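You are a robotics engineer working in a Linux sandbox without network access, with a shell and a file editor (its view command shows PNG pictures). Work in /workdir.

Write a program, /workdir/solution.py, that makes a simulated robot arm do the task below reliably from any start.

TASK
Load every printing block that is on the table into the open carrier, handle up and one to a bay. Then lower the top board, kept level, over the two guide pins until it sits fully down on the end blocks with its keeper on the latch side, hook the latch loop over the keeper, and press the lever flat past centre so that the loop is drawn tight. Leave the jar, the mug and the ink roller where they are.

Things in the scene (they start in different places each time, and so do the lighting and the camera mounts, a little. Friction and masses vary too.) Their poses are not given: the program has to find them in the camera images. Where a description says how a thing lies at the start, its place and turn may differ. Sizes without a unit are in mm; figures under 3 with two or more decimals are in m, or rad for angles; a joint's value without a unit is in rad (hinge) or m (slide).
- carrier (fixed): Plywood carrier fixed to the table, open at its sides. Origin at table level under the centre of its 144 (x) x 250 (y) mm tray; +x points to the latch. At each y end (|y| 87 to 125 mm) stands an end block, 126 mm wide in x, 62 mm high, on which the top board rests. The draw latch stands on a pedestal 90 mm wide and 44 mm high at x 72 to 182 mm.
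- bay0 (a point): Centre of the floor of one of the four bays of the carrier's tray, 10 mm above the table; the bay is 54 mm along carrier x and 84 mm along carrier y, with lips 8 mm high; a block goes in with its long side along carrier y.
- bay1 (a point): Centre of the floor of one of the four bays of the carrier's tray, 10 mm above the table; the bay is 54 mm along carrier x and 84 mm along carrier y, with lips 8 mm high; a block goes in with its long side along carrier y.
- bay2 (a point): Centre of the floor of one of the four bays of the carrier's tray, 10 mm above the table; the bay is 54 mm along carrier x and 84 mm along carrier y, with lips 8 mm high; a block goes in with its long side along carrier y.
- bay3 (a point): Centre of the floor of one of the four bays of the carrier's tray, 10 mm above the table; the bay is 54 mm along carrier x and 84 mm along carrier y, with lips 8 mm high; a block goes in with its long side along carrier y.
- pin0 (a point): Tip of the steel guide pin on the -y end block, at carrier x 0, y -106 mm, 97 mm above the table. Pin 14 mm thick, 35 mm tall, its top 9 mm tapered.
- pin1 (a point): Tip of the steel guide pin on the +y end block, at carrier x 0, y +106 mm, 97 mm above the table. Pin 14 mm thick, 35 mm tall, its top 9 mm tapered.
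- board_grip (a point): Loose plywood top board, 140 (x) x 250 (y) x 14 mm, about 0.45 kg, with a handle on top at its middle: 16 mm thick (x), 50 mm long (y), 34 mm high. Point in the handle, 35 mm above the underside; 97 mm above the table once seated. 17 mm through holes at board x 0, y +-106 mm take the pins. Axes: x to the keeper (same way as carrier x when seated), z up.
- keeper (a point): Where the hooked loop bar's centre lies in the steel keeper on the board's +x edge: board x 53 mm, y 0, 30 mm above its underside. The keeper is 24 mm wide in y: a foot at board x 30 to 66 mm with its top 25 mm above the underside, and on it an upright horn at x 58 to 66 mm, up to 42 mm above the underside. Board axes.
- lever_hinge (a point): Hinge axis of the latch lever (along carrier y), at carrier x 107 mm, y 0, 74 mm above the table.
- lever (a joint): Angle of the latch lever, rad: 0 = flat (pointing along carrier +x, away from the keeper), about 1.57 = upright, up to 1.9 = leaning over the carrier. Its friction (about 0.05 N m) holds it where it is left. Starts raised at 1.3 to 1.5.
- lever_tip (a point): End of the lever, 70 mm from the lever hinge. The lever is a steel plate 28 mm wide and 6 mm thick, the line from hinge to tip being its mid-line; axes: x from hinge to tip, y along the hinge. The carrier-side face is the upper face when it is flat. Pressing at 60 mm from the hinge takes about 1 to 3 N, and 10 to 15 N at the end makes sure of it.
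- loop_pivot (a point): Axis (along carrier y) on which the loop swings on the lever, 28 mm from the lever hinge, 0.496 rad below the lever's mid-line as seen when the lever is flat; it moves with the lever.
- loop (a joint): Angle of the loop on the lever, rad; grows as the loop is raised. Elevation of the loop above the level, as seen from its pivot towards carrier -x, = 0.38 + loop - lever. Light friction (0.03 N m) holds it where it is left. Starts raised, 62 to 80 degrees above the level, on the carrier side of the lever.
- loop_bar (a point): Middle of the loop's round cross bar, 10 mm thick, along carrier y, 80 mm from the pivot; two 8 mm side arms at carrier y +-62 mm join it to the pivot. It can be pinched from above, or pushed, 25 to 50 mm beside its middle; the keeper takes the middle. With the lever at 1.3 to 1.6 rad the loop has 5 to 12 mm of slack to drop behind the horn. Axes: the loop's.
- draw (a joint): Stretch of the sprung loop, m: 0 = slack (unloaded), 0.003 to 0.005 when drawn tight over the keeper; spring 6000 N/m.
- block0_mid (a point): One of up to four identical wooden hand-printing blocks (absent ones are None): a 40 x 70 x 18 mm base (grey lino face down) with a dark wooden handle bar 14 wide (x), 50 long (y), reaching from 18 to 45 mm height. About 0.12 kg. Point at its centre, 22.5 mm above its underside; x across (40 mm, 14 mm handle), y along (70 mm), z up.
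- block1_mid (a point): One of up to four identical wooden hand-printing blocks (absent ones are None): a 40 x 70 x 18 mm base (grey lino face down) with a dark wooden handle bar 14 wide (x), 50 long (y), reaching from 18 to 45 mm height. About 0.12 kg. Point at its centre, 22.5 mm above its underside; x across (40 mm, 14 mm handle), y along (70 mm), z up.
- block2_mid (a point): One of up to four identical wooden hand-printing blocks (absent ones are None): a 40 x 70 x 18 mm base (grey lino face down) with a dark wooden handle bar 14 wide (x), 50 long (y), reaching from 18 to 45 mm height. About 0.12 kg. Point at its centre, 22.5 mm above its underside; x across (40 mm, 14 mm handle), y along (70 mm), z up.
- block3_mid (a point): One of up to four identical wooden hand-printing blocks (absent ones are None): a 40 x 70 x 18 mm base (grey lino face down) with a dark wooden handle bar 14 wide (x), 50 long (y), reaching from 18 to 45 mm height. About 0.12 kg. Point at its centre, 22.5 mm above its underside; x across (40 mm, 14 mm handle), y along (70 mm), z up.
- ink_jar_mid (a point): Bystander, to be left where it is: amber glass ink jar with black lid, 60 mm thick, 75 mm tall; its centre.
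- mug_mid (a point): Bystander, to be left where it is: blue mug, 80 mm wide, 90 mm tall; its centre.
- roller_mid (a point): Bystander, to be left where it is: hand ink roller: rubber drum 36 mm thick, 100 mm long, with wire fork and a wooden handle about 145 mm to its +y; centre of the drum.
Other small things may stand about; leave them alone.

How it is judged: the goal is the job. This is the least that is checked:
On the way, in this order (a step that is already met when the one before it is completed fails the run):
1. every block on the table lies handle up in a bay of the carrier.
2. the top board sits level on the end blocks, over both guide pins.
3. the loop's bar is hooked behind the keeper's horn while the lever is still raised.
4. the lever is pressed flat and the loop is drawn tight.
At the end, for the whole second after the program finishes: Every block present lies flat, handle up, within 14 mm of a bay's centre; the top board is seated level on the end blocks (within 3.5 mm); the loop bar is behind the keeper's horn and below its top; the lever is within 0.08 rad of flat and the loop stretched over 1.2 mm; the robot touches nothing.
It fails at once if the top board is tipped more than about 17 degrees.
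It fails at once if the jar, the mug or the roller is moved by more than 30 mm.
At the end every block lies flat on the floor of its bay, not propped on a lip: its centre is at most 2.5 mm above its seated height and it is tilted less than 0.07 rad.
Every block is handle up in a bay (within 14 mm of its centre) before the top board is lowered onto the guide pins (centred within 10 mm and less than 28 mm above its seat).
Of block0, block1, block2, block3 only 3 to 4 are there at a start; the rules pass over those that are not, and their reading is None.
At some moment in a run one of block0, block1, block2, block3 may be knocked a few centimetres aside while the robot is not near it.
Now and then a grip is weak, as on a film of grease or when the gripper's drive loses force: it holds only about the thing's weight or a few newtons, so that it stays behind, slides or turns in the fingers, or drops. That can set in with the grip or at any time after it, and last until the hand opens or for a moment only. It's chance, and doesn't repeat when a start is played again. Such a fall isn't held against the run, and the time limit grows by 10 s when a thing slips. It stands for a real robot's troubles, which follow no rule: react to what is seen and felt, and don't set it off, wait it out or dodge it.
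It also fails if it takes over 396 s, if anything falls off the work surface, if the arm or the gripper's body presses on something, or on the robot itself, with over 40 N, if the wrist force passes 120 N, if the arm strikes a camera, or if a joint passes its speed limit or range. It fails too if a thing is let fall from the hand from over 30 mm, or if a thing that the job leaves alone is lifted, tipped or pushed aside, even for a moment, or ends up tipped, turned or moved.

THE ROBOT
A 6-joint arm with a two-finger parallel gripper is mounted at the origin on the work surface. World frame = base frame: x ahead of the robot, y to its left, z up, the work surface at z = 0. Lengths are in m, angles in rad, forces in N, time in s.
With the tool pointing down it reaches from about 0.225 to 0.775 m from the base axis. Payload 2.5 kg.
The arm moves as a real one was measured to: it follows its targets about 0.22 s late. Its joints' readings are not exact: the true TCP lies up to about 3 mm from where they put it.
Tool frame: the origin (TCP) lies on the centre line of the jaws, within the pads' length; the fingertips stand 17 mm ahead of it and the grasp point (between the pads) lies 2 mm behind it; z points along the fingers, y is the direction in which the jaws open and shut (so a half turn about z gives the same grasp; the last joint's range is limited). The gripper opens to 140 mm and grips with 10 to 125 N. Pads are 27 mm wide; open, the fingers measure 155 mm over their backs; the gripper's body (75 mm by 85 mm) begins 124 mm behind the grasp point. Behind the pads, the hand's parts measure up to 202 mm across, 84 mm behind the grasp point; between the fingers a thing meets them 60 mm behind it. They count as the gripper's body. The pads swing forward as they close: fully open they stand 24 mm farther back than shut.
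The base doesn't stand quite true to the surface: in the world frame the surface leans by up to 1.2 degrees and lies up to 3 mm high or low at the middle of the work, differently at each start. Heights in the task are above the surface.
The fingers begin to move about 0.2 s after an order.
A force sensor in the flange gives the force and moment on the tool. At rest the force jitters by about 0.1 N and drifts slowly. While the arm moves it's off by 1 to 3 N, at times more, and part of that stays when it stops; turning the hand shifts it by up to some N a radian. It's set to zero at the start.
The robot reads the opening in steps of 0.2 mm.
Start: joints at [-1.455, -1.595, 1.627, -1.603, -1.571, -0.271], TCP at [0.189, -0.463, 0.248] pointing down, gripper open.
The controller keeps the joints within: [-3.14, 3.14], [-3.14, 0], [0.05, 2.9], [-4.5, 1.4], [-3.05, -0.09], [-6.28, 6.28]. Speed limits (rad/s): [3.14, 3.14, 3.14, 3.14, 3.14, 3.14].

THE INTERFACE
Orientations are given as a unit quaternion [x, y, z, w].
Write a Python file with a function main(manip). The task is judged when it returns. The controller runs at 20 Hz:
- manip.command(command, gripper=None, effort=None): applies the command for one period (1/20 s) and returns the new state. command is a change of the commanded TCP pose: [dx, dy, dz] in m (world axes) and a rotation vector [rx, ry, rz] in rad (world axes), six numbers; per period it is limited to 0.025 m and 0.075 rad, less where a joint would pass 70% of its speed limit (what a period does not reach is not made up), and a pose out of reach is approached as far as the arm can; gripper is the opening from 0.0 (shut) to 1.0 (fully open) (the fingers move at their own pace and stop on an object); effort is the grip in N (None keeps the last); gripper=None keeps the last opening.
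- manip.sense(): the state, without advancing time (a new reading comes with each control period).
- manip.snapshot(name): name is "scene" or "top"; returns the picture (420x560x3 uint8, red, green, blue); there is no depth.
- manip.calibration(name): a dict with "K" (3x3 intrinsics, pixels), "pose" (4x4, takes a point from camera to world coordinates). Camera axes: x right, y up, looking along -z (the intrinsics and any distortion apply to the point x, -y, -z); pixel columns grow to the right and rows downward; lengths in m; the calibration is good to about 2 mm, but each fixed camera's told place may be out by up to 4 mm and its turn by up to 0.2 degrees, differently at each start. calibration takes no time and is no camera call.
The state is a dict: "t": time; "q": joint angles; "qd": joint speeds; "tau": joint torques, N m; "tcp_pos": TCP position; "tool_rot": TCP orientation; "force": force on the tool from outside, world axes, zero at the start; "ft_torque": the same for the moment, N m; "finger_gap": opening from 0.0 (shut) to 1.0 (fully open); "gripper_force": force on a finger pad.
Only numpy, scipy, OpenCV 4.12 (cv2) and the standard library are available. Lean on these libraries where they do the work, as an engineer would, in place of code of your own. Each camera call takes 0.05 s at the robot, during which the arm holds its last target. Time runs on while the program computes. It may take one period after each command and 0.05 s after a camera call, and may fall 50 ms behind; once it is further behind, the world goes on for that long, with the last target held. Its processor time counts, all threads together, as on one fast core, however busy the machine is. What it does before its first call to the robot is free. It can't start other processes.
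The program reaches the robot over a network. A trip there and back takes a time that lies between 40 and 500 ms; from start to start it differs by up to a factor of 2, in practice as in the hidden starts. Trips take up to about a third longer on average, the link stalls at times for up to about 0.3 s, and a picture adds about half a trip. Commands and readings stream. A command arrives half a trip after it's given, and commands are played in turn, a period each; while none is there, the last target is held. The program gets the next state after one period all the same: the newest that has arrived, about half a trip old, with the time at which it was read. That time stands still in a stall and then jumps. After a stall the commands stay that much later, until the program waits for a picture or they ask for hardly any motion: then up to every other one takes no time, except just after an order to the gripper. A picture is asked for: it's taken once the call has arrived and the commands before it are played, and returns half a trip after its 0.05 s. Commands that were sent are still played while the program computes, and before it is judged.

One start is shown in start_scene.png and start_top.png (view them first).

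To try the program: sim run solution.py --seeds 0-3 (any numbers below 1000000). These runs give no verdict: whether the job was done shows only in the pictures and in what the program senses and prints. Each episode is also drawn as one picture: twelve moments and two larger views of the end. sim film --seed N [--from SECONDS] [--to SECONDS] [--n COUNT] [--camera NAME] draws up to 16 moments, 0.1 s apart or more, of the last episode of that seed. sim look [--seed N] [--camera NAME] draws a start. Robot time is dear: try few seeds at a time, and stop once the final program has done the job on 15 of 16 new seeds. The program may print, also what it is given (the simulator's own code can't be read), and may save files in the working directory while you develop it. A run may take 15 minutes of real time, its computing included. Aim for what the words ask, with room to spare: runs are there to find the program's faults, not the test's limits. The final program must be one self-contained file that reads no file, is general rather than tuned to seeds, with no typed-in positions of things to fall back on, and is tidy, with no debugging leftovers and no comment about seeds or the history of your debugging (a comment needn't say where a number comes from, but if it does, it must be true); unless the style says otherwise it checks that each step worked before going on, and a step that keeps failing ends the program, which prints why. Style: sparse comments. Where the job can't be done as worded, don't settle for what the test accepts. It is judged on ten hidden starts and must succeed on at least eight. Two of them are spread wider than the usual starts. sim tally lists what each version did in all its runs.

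View /workdir/start_scene.png

View /workdir/start_top.png

```bash
cd /workdir; ls -la; sim --help; sim run --help; sim look --help; sim film --help; nproc; python3 -V
```

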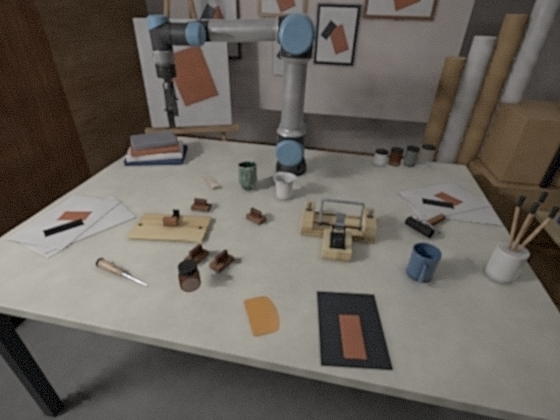

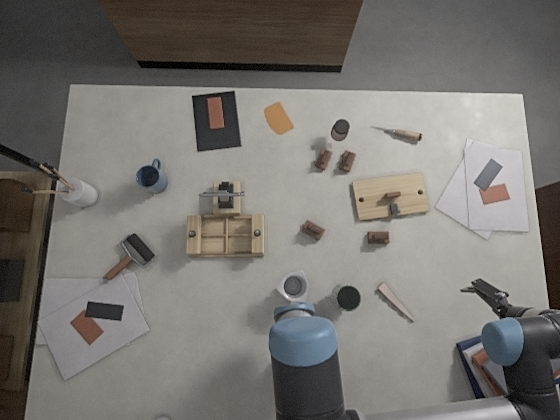

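```text
total 644
drwxr-xr-x  3 agent agent   4096 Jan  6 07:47 .
drwxr-xr-x 23 root  root    4096 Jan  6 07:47 ..
drwxr-xr-x  2 agent agent   4096 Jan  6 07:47 pics
-rw-r--r--  1 agent agent 334550 Jan  1  1970 start_scene.png
-rw-r--r--  1 agent agent 308884 Jan  1  1970 start_top.png
usage: sim [-h] {run,look,film,tally} ...

positional arguments:
  {run,look,film,tally}

options:
  -h, --help            show this help message and exit
usage: sim run [-h] [--seeds SEEDS] [--film] program

positional arguments:
  program

options:
  -h, --help     show this help message and exit
  --seeds SEEDS
  --film
usage: sim look [-h] [--seed SEED] [--camera CAMERA]

options:
  -h, --help       show this help message and exit
  --seed SEED
  --camera CAMERA
usage: sim film [-h] [--seed SEED] [--from START] [--to STOP] [--n N]
                [--camera CAMERA]

options:
  -h, --help       show this help message and exit
  --seed SEED
  --from START
  --to STOP
  --n N
  --camera CAMERA
4
Python 3.13.15
```

```bash
cd /workdir; mkdir -p data; cat > grab.py <<'E'
import numpy as np, pickle, glob, time
def main(m):
    d={'s':m.sense()}
    for c in('top','scene'):
        d['cal_'+c]=m.calibration(c)
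        d[c]=[m.snapshot(c) for i in range(4)]
    print(d['s'],d['cal_top'],d['cal_scene'],m.sense()['t'])
    pickle.dump(d,open('/workdir/data/g%d.pk'%time.time_ns(),'wb'))
E
time sim run grab.py --seeds 0-1; ls data pics; sim look --seed 2; sim tally; python3 -c "import matplotlib"
```

```text
seed 0: ran (5.39 s)
  peaks (forces smoothed over 0.04 s; joint_speed as a share of its limit): {'wrist_N': 0.02, 'joint_speed': 0.0}
  printed:
    {'t': 0.0, 'q': array([-1.4553  , -1.5945  ,  1.6272  , -1.6035  , -1.5708  , -0.271308]), 'qd': array([ 6.93234305e-05, -3.20118055e-04, -6.35288470e-04,  2.60061794e-05,
           -5.30937530e-04, -1.36356388e-04]), 'tau': array([-1.86825236e-01, -2.20699948e+01, -2.37330577e+01, -2.66628925e+00,
           -3.40218357e-03,  3.08388616e-03]), 'tcp_pos': array([ 0.18861917, -0.46306719,  0.24819886]), 'tool_rot': array([ 8.29828528e-01, -5.58018471e-01, -2.02143963e-07,  2.58947016e-06]), 'force': array([0., 0., 0.]), 'ft_torque': array([-4.01364811e-05, -5.64733112e-04,  3.41612933e-04]), 'gripper_force': 0.0, 'finger_gap': 0.9997499999999999} {'K': array([[365.33487465,   0.        , 281.27025147],
           [  0.        , 365.33487465, 203.95225547],
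           [  0.        ,   0.        ,   1.        ]]), 'pose': array([[-0.0239074 ,  0.97732086, -0.21041003,  0.29185011],
           [-0.99962757, -0.02614021, -0.00783649,  0.04688989],
           [-0.01315893,  0.21014432,  0.97758182,  1.24062864],
           [ 0.        ,  0.        ,  0.        ,  1.        ]])} {'K': array([[325.63135794,   0.        , 279.23236602],
           [  0.        , 325.63135794, 208.79147486],
           [  0.        ,   0.        ,   1.        ]]), 'pose': array([[-0.15611363, -0.55590743,  0.81645298,  1.38692366],
           [ 0.98759498, -0.1019692 ,  0.11940871,  0.19833313],
           [ 0.01687287,  0.82496619,  0.56493017,  0.71645682],
           [ 0.        ,  0.        ,  0.        ,  1.        ]])} 3.95
seed 1: ran (6.57 s)
  peaks (forces smoothed over 0.04 s; joint_speed as a share of its limit): {'wrist_N': 0.02, 'joint_speed': 0.0}
  printed:
    {'t': 0.0, 'q': array([-1.4553  , -1.5945  ,  1.6272  , -1.6035  , -1.5708  , -0.271296]), 'qd': array([-3.54913604e-04,  5.47019444e-05, -6.67744253e-04,  2.33848338e-04,
            2.18830058e-04,  2.96273000e-04]), 'tau': array([ 3.79153377e-01, -2.25214850e+01, -2.37000982e+01, -2.64518610e+00,
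            3.86181909e-02,  7.42380127e-03]), 'tcp_pos': array([ 0.18861917, -0.46306719,  0.24819886]), 'tool_rot': array([ 8.29825180e-01, -5.58023450e-01, -2.02128426e-07,  2.58947137e-06]), 'force': array([0., 0., 0.]), 'ft_torque': array([0.00654558, 0.00436347, 0.00246645]), 'gripper_force': 0.0, 'finger_gap': 0.9997499999999999} {'K': array([[365.33487465,   0.        , 281.27025147],
           [  0.        , 365.33487465, 203.95225547],
           [  0.        ,   0.        ,   1.        ]]), 'pose': array([[-0.04003203,  0.97854043, -0.20212881,  0.29730812],
           [-0.99917709, -0.04052473,  0.00170188,  0.07190292],
           [-0.00652586,  0.2020306 ,  0.97935747,  1.26451058],
           [ 0.        ,  0.        ,  0.        ,  1.        ]])} {'K': array([[325.63135794,   0.        , 279.23236602],
           [  0.        , 325.63135794, 208.79147486],
           [  0.        ,   0.        ,   1.        ]]), 'pose': array([[-0.12156347, -0.52502488,  0.84236049,  1.39966415],
           [ 0.99254819, -0.07147297,  0.09868995,  0.18503631],
           [ 0.00839133,  0.84808047,  0.529801  ,  0.66148849],
           [ 0.        ,  0.        ,  0.        ,  1.        ]])} 5.0833
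2 run
data:
g1799221716600022335.pk
g1799221718063823252.pk

pics:
picture: /workdir/pics/look_1.png
version 1, grab.py: 2 runs, on seeds 0-1; peak wrist force 0 N, highest fall 0 mm, largest shift of a thing to be left alone 0 mm
The program as it stands hasn't run.

real	0m12.043s
user	0m0.033s
sys	0m0.004s
Traceback (most recent call last):
  File "<string>", line 1, in <module>
    import matplotlib
ModuleNotFoundError: No module named 'matplotlib'
```

```bash
cd /workdir; sed -i 's/range(4)/range(3)/; /print/d' grab.py; sim run grab.py --seeds 2-15 | grep -c ran; cat > ld.py <<'E'
import pickle,glob,numpy as np,cv2
D=[pickle.load(open(f,'rb')) for f in sorted(glob.glob('/workdir/data/g*.pk'))]
def save(n,im): cv2.imwrite('/workdir/pics/'+n+'.png',np.clip(im,0,255).astype(np.uint8)[...,::-1])
E
python3 -c "
from ld import *
for c in ('top','scene'):
  ims=[np.mean(d[c],0) for d in D]
  save('all_'+c,np.vstack([np.hstack([i[40:360] for i in ims[r*3:r*3+3]]) for r in range(5)]))
  d=D[0]; print(np.std(np.array(d[c],float),0,ddof=1).mean())
  save('z_'+c,cv2.resize(ims[0][100:330,110:450],None,fx=5,fy=5,interpolation=cv2.INTER_CUBIC))
"
```

View /workdir/pics/all_top.png

View /workdir/pics/all_scene.png

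View /workdir/pics/z_top.png

View /workdir/pics/z_scene.png

```text
14
1.708283438114524
2.465496924866408
```

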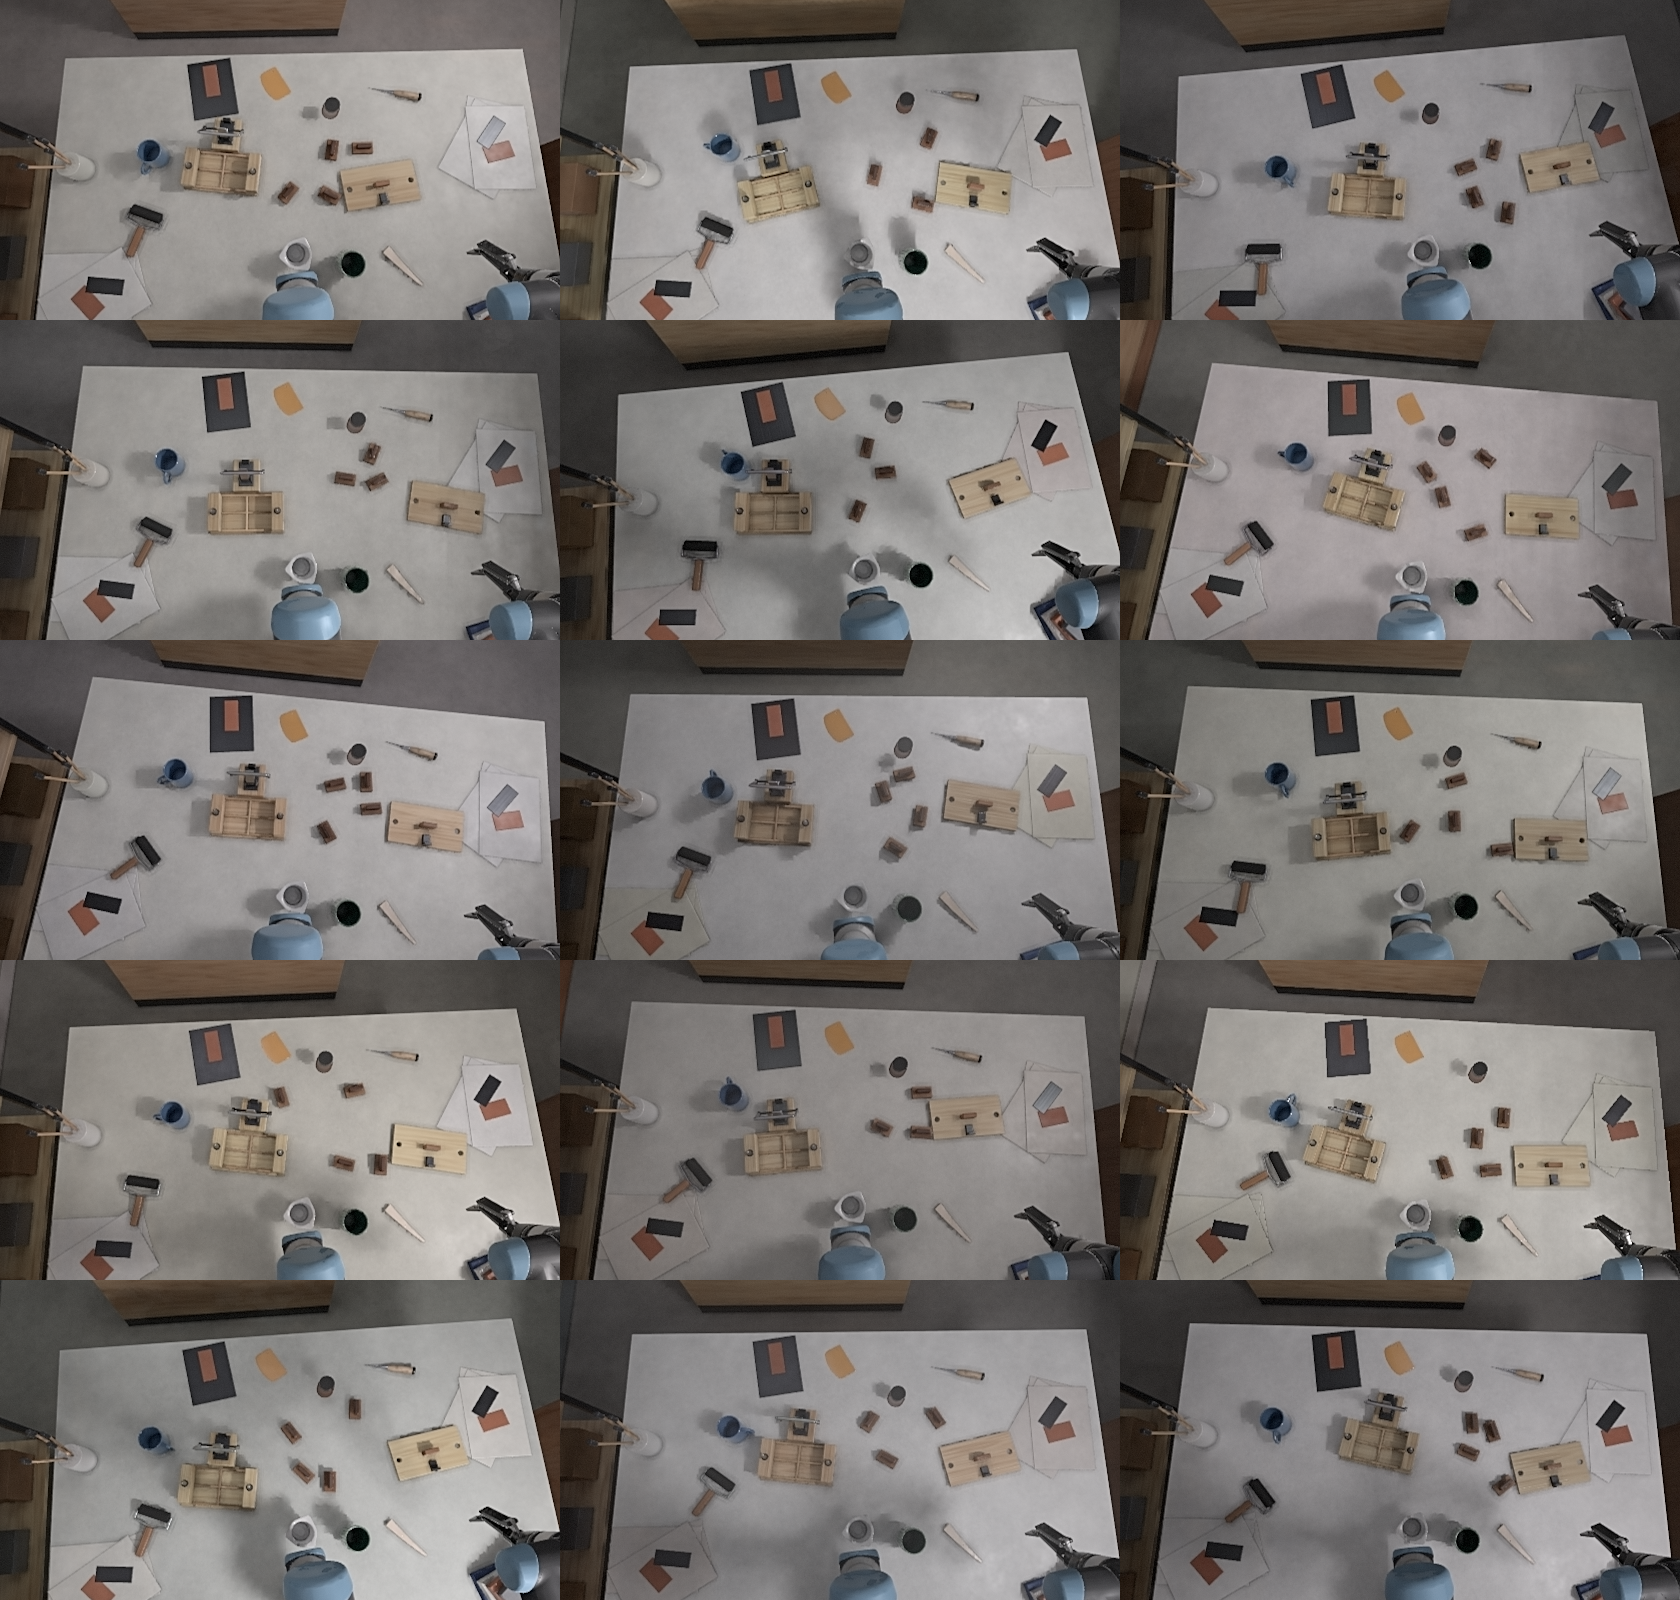

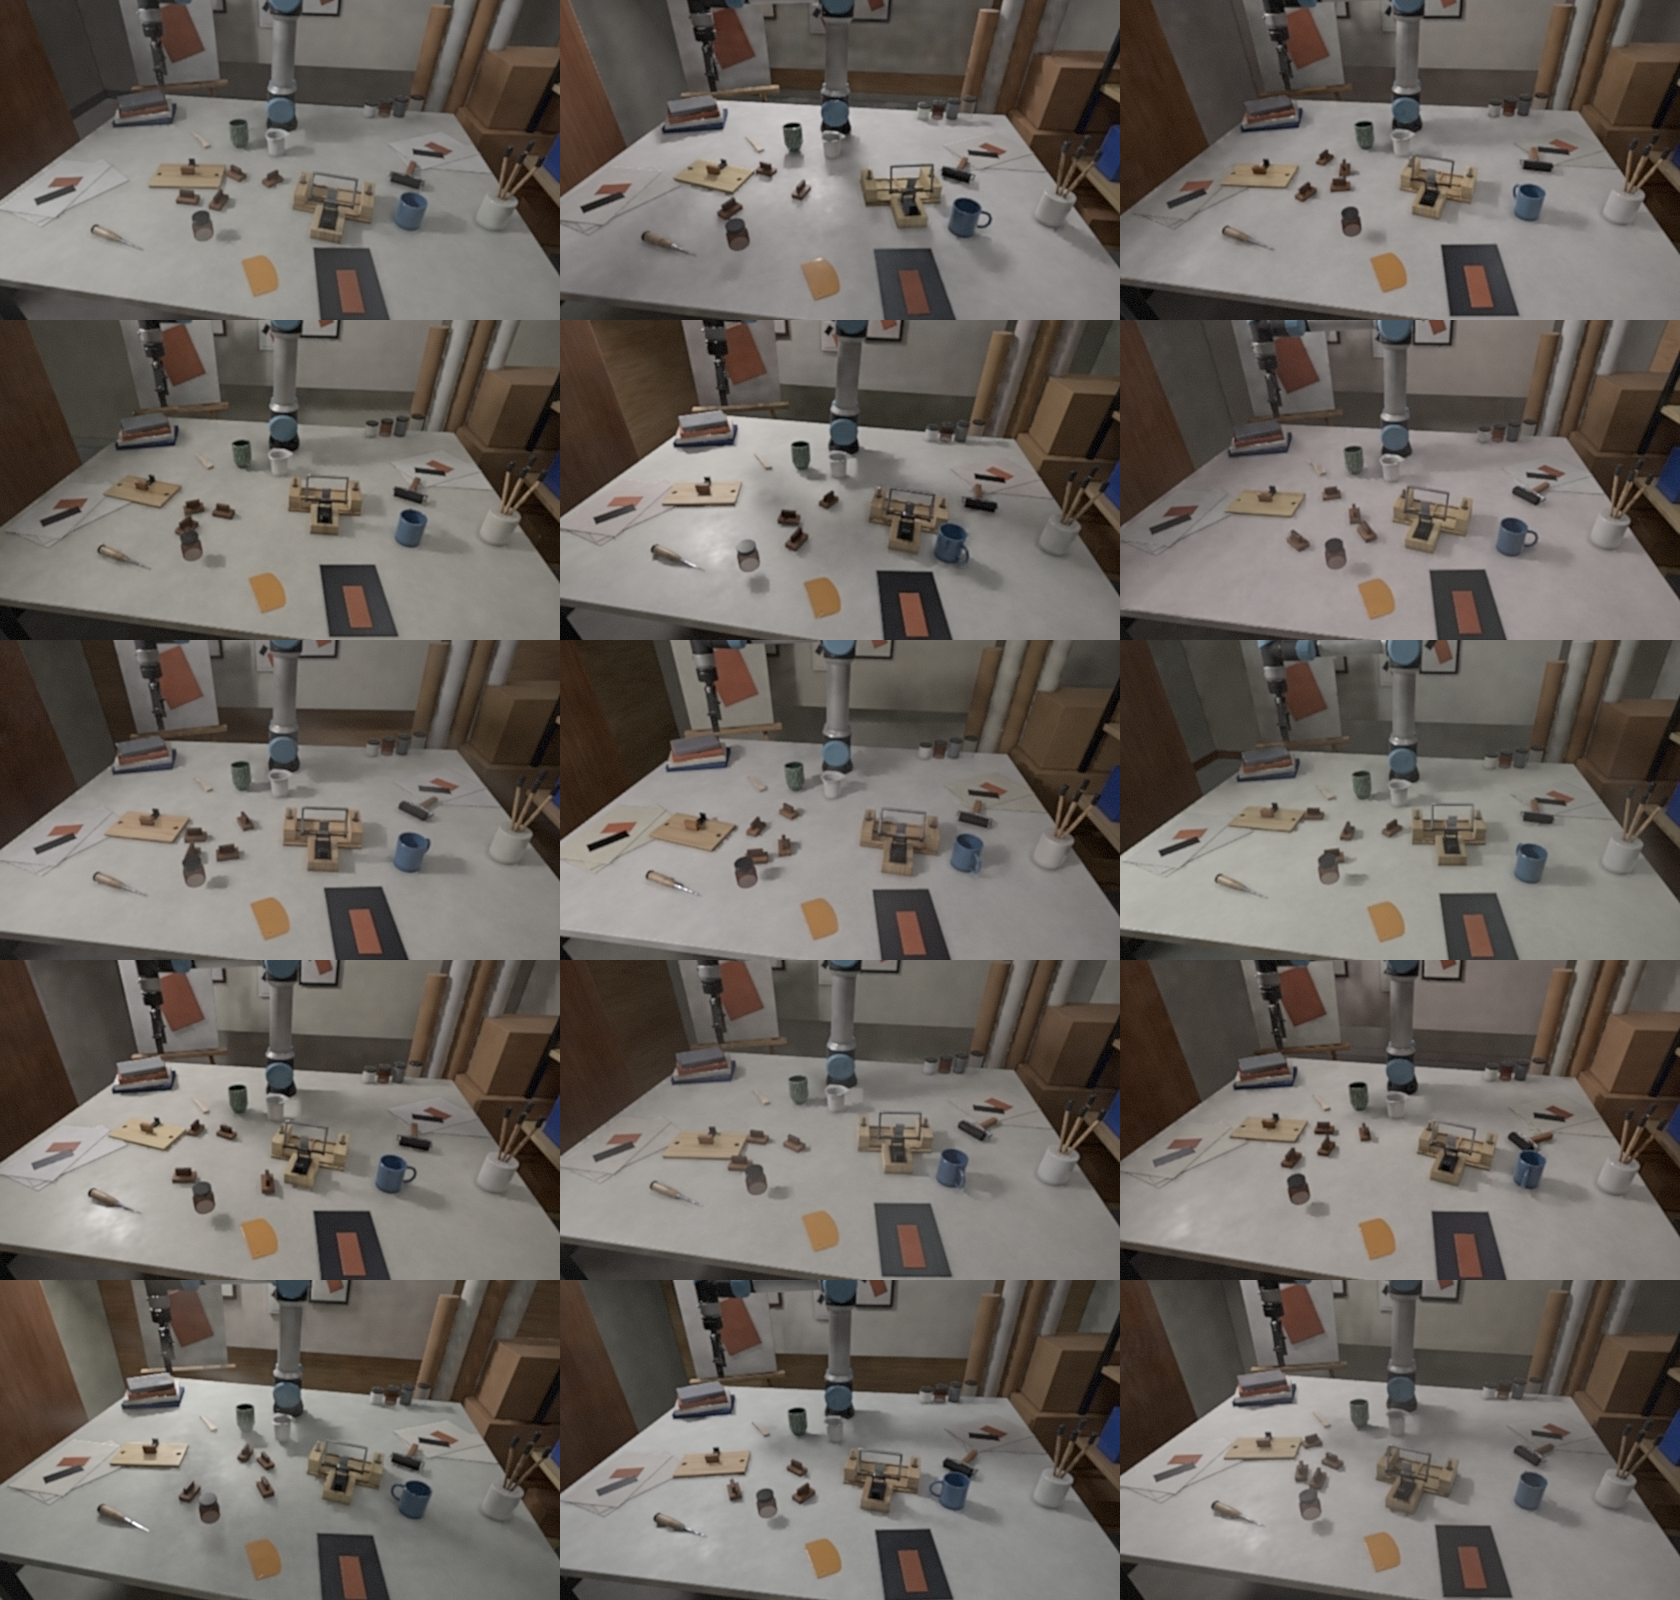

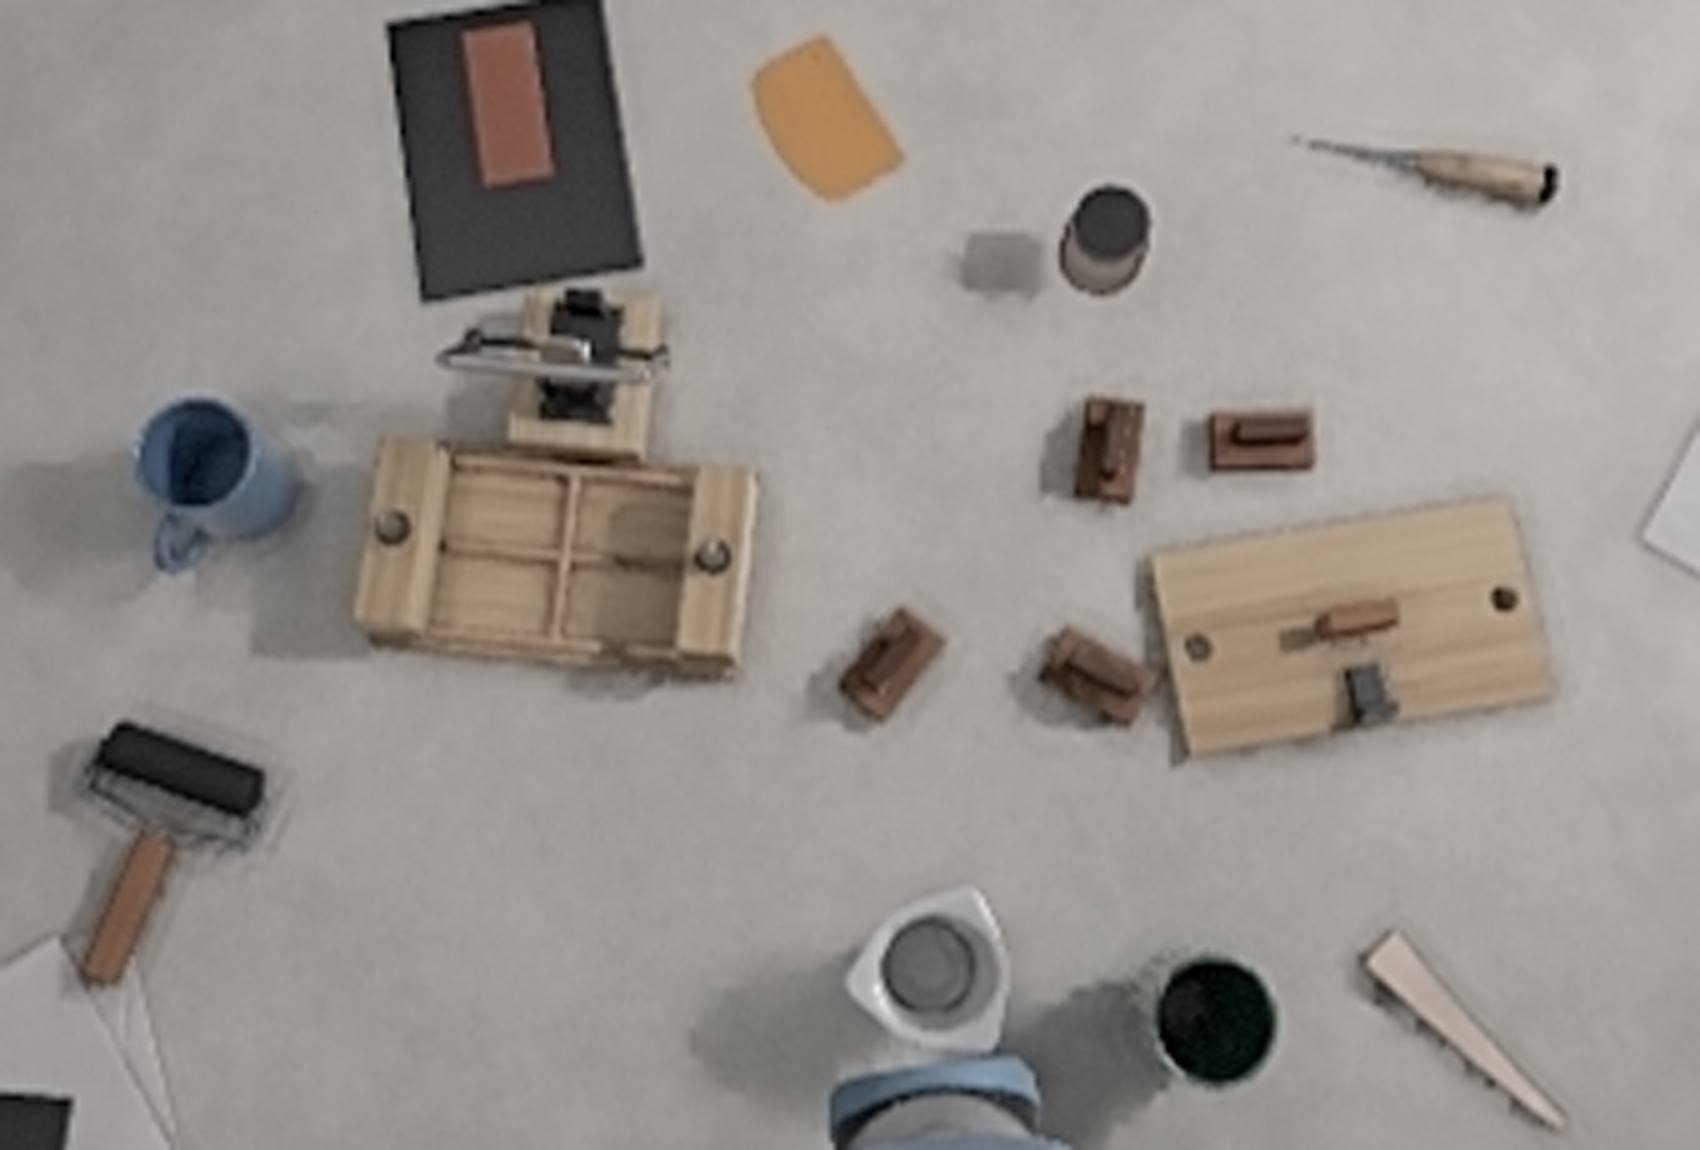

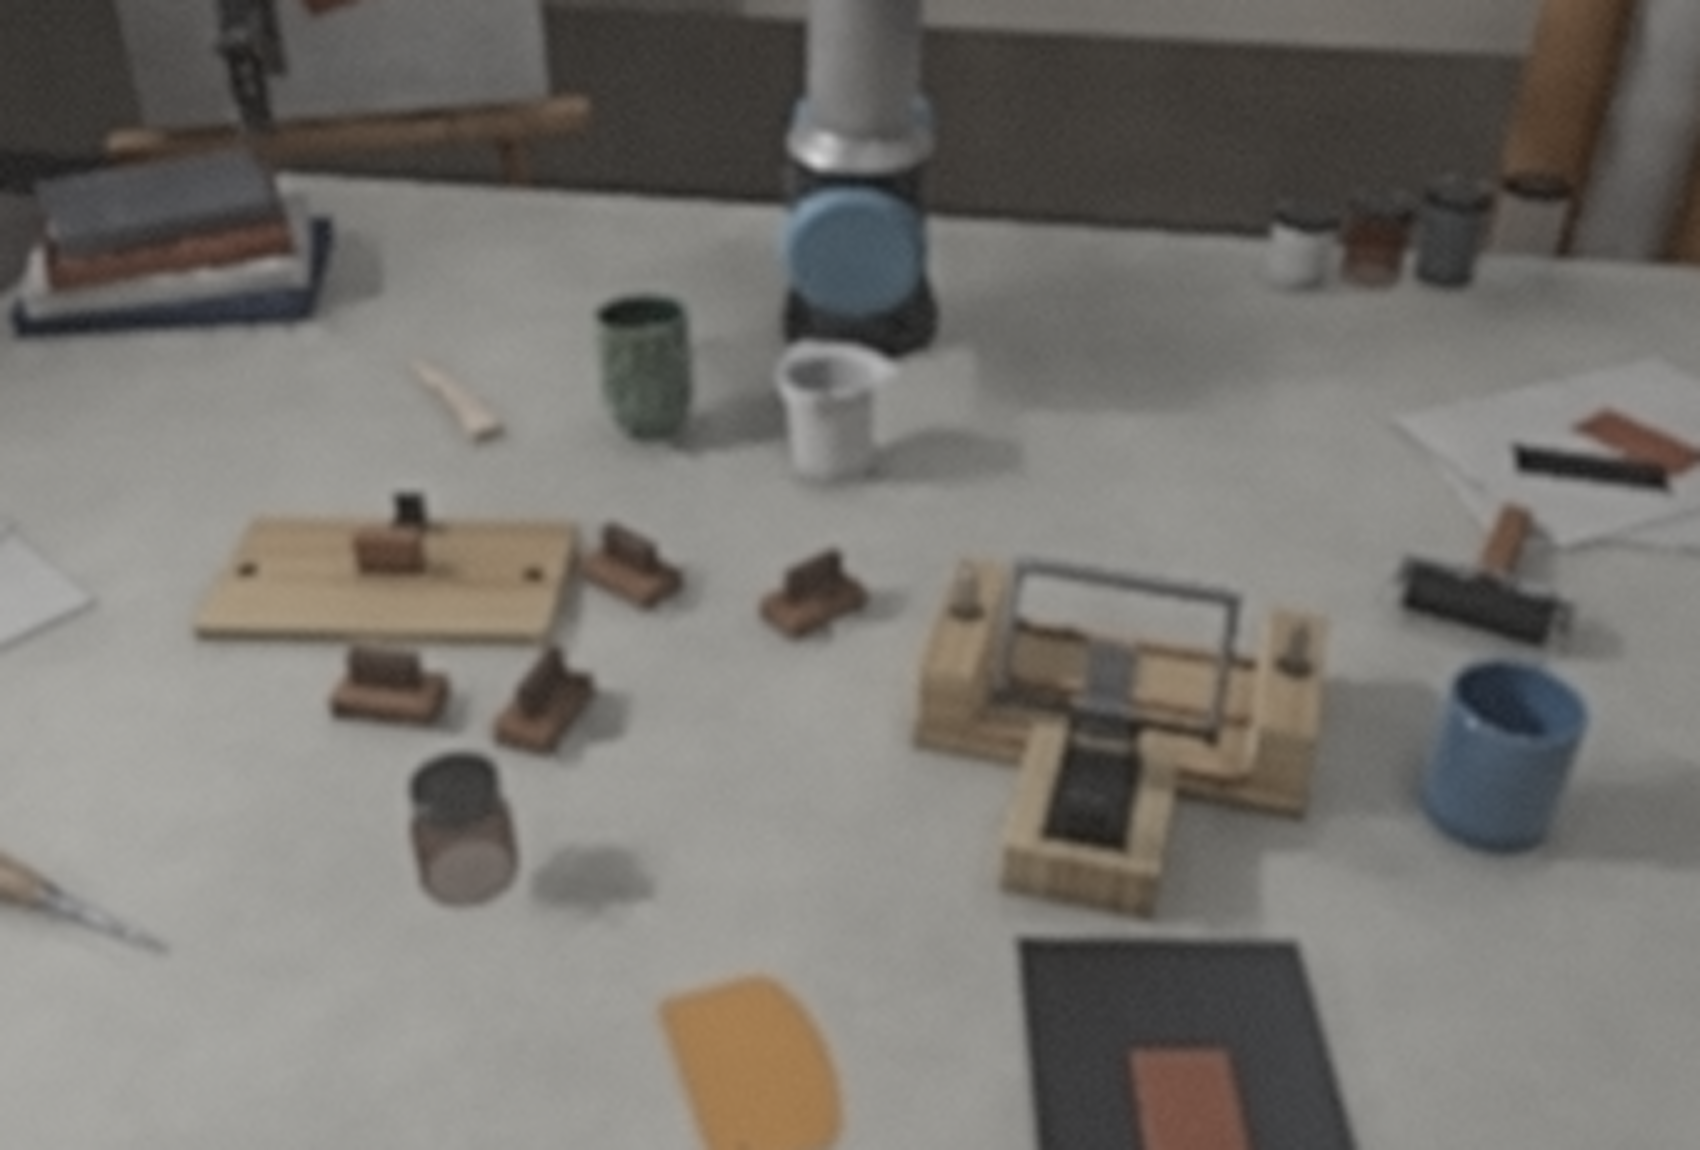

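```bash
cd /workdir; python3 -c "
from ld import *
def crop(d,c,P,r,s):
  cal=d['cal_'+c];T=np.linalg.inv(cal['pose']);p=(T@np.r_[P,1])[:3]*[1,-1,-1];u=cal['K']@p;u=(u[:2]/u[2]).astype(int)
  return cv2.resize(np.mean(d[c],0)[u[1]-r:u[1]+r,u[0]-r:u[0]+r],None,fx=s,fy=s,interpolation=cv2.INTER_LANCZOS4)*1.3
save('z',np.vstack([np.hstack([crop(D[i],c,[.56,.24,.05],55,5) for i in (1,2,9)]) for c in ('top','scene')]))
save('z2',np.vstack([np.hstack([crop(D[i],c,[.56,-.25,.0],55,5) for i in (7,10,14)]) for c in ('top','scene')]))
"
```

View /workdir/pics/z.png

View /workdir/pics/z2.png

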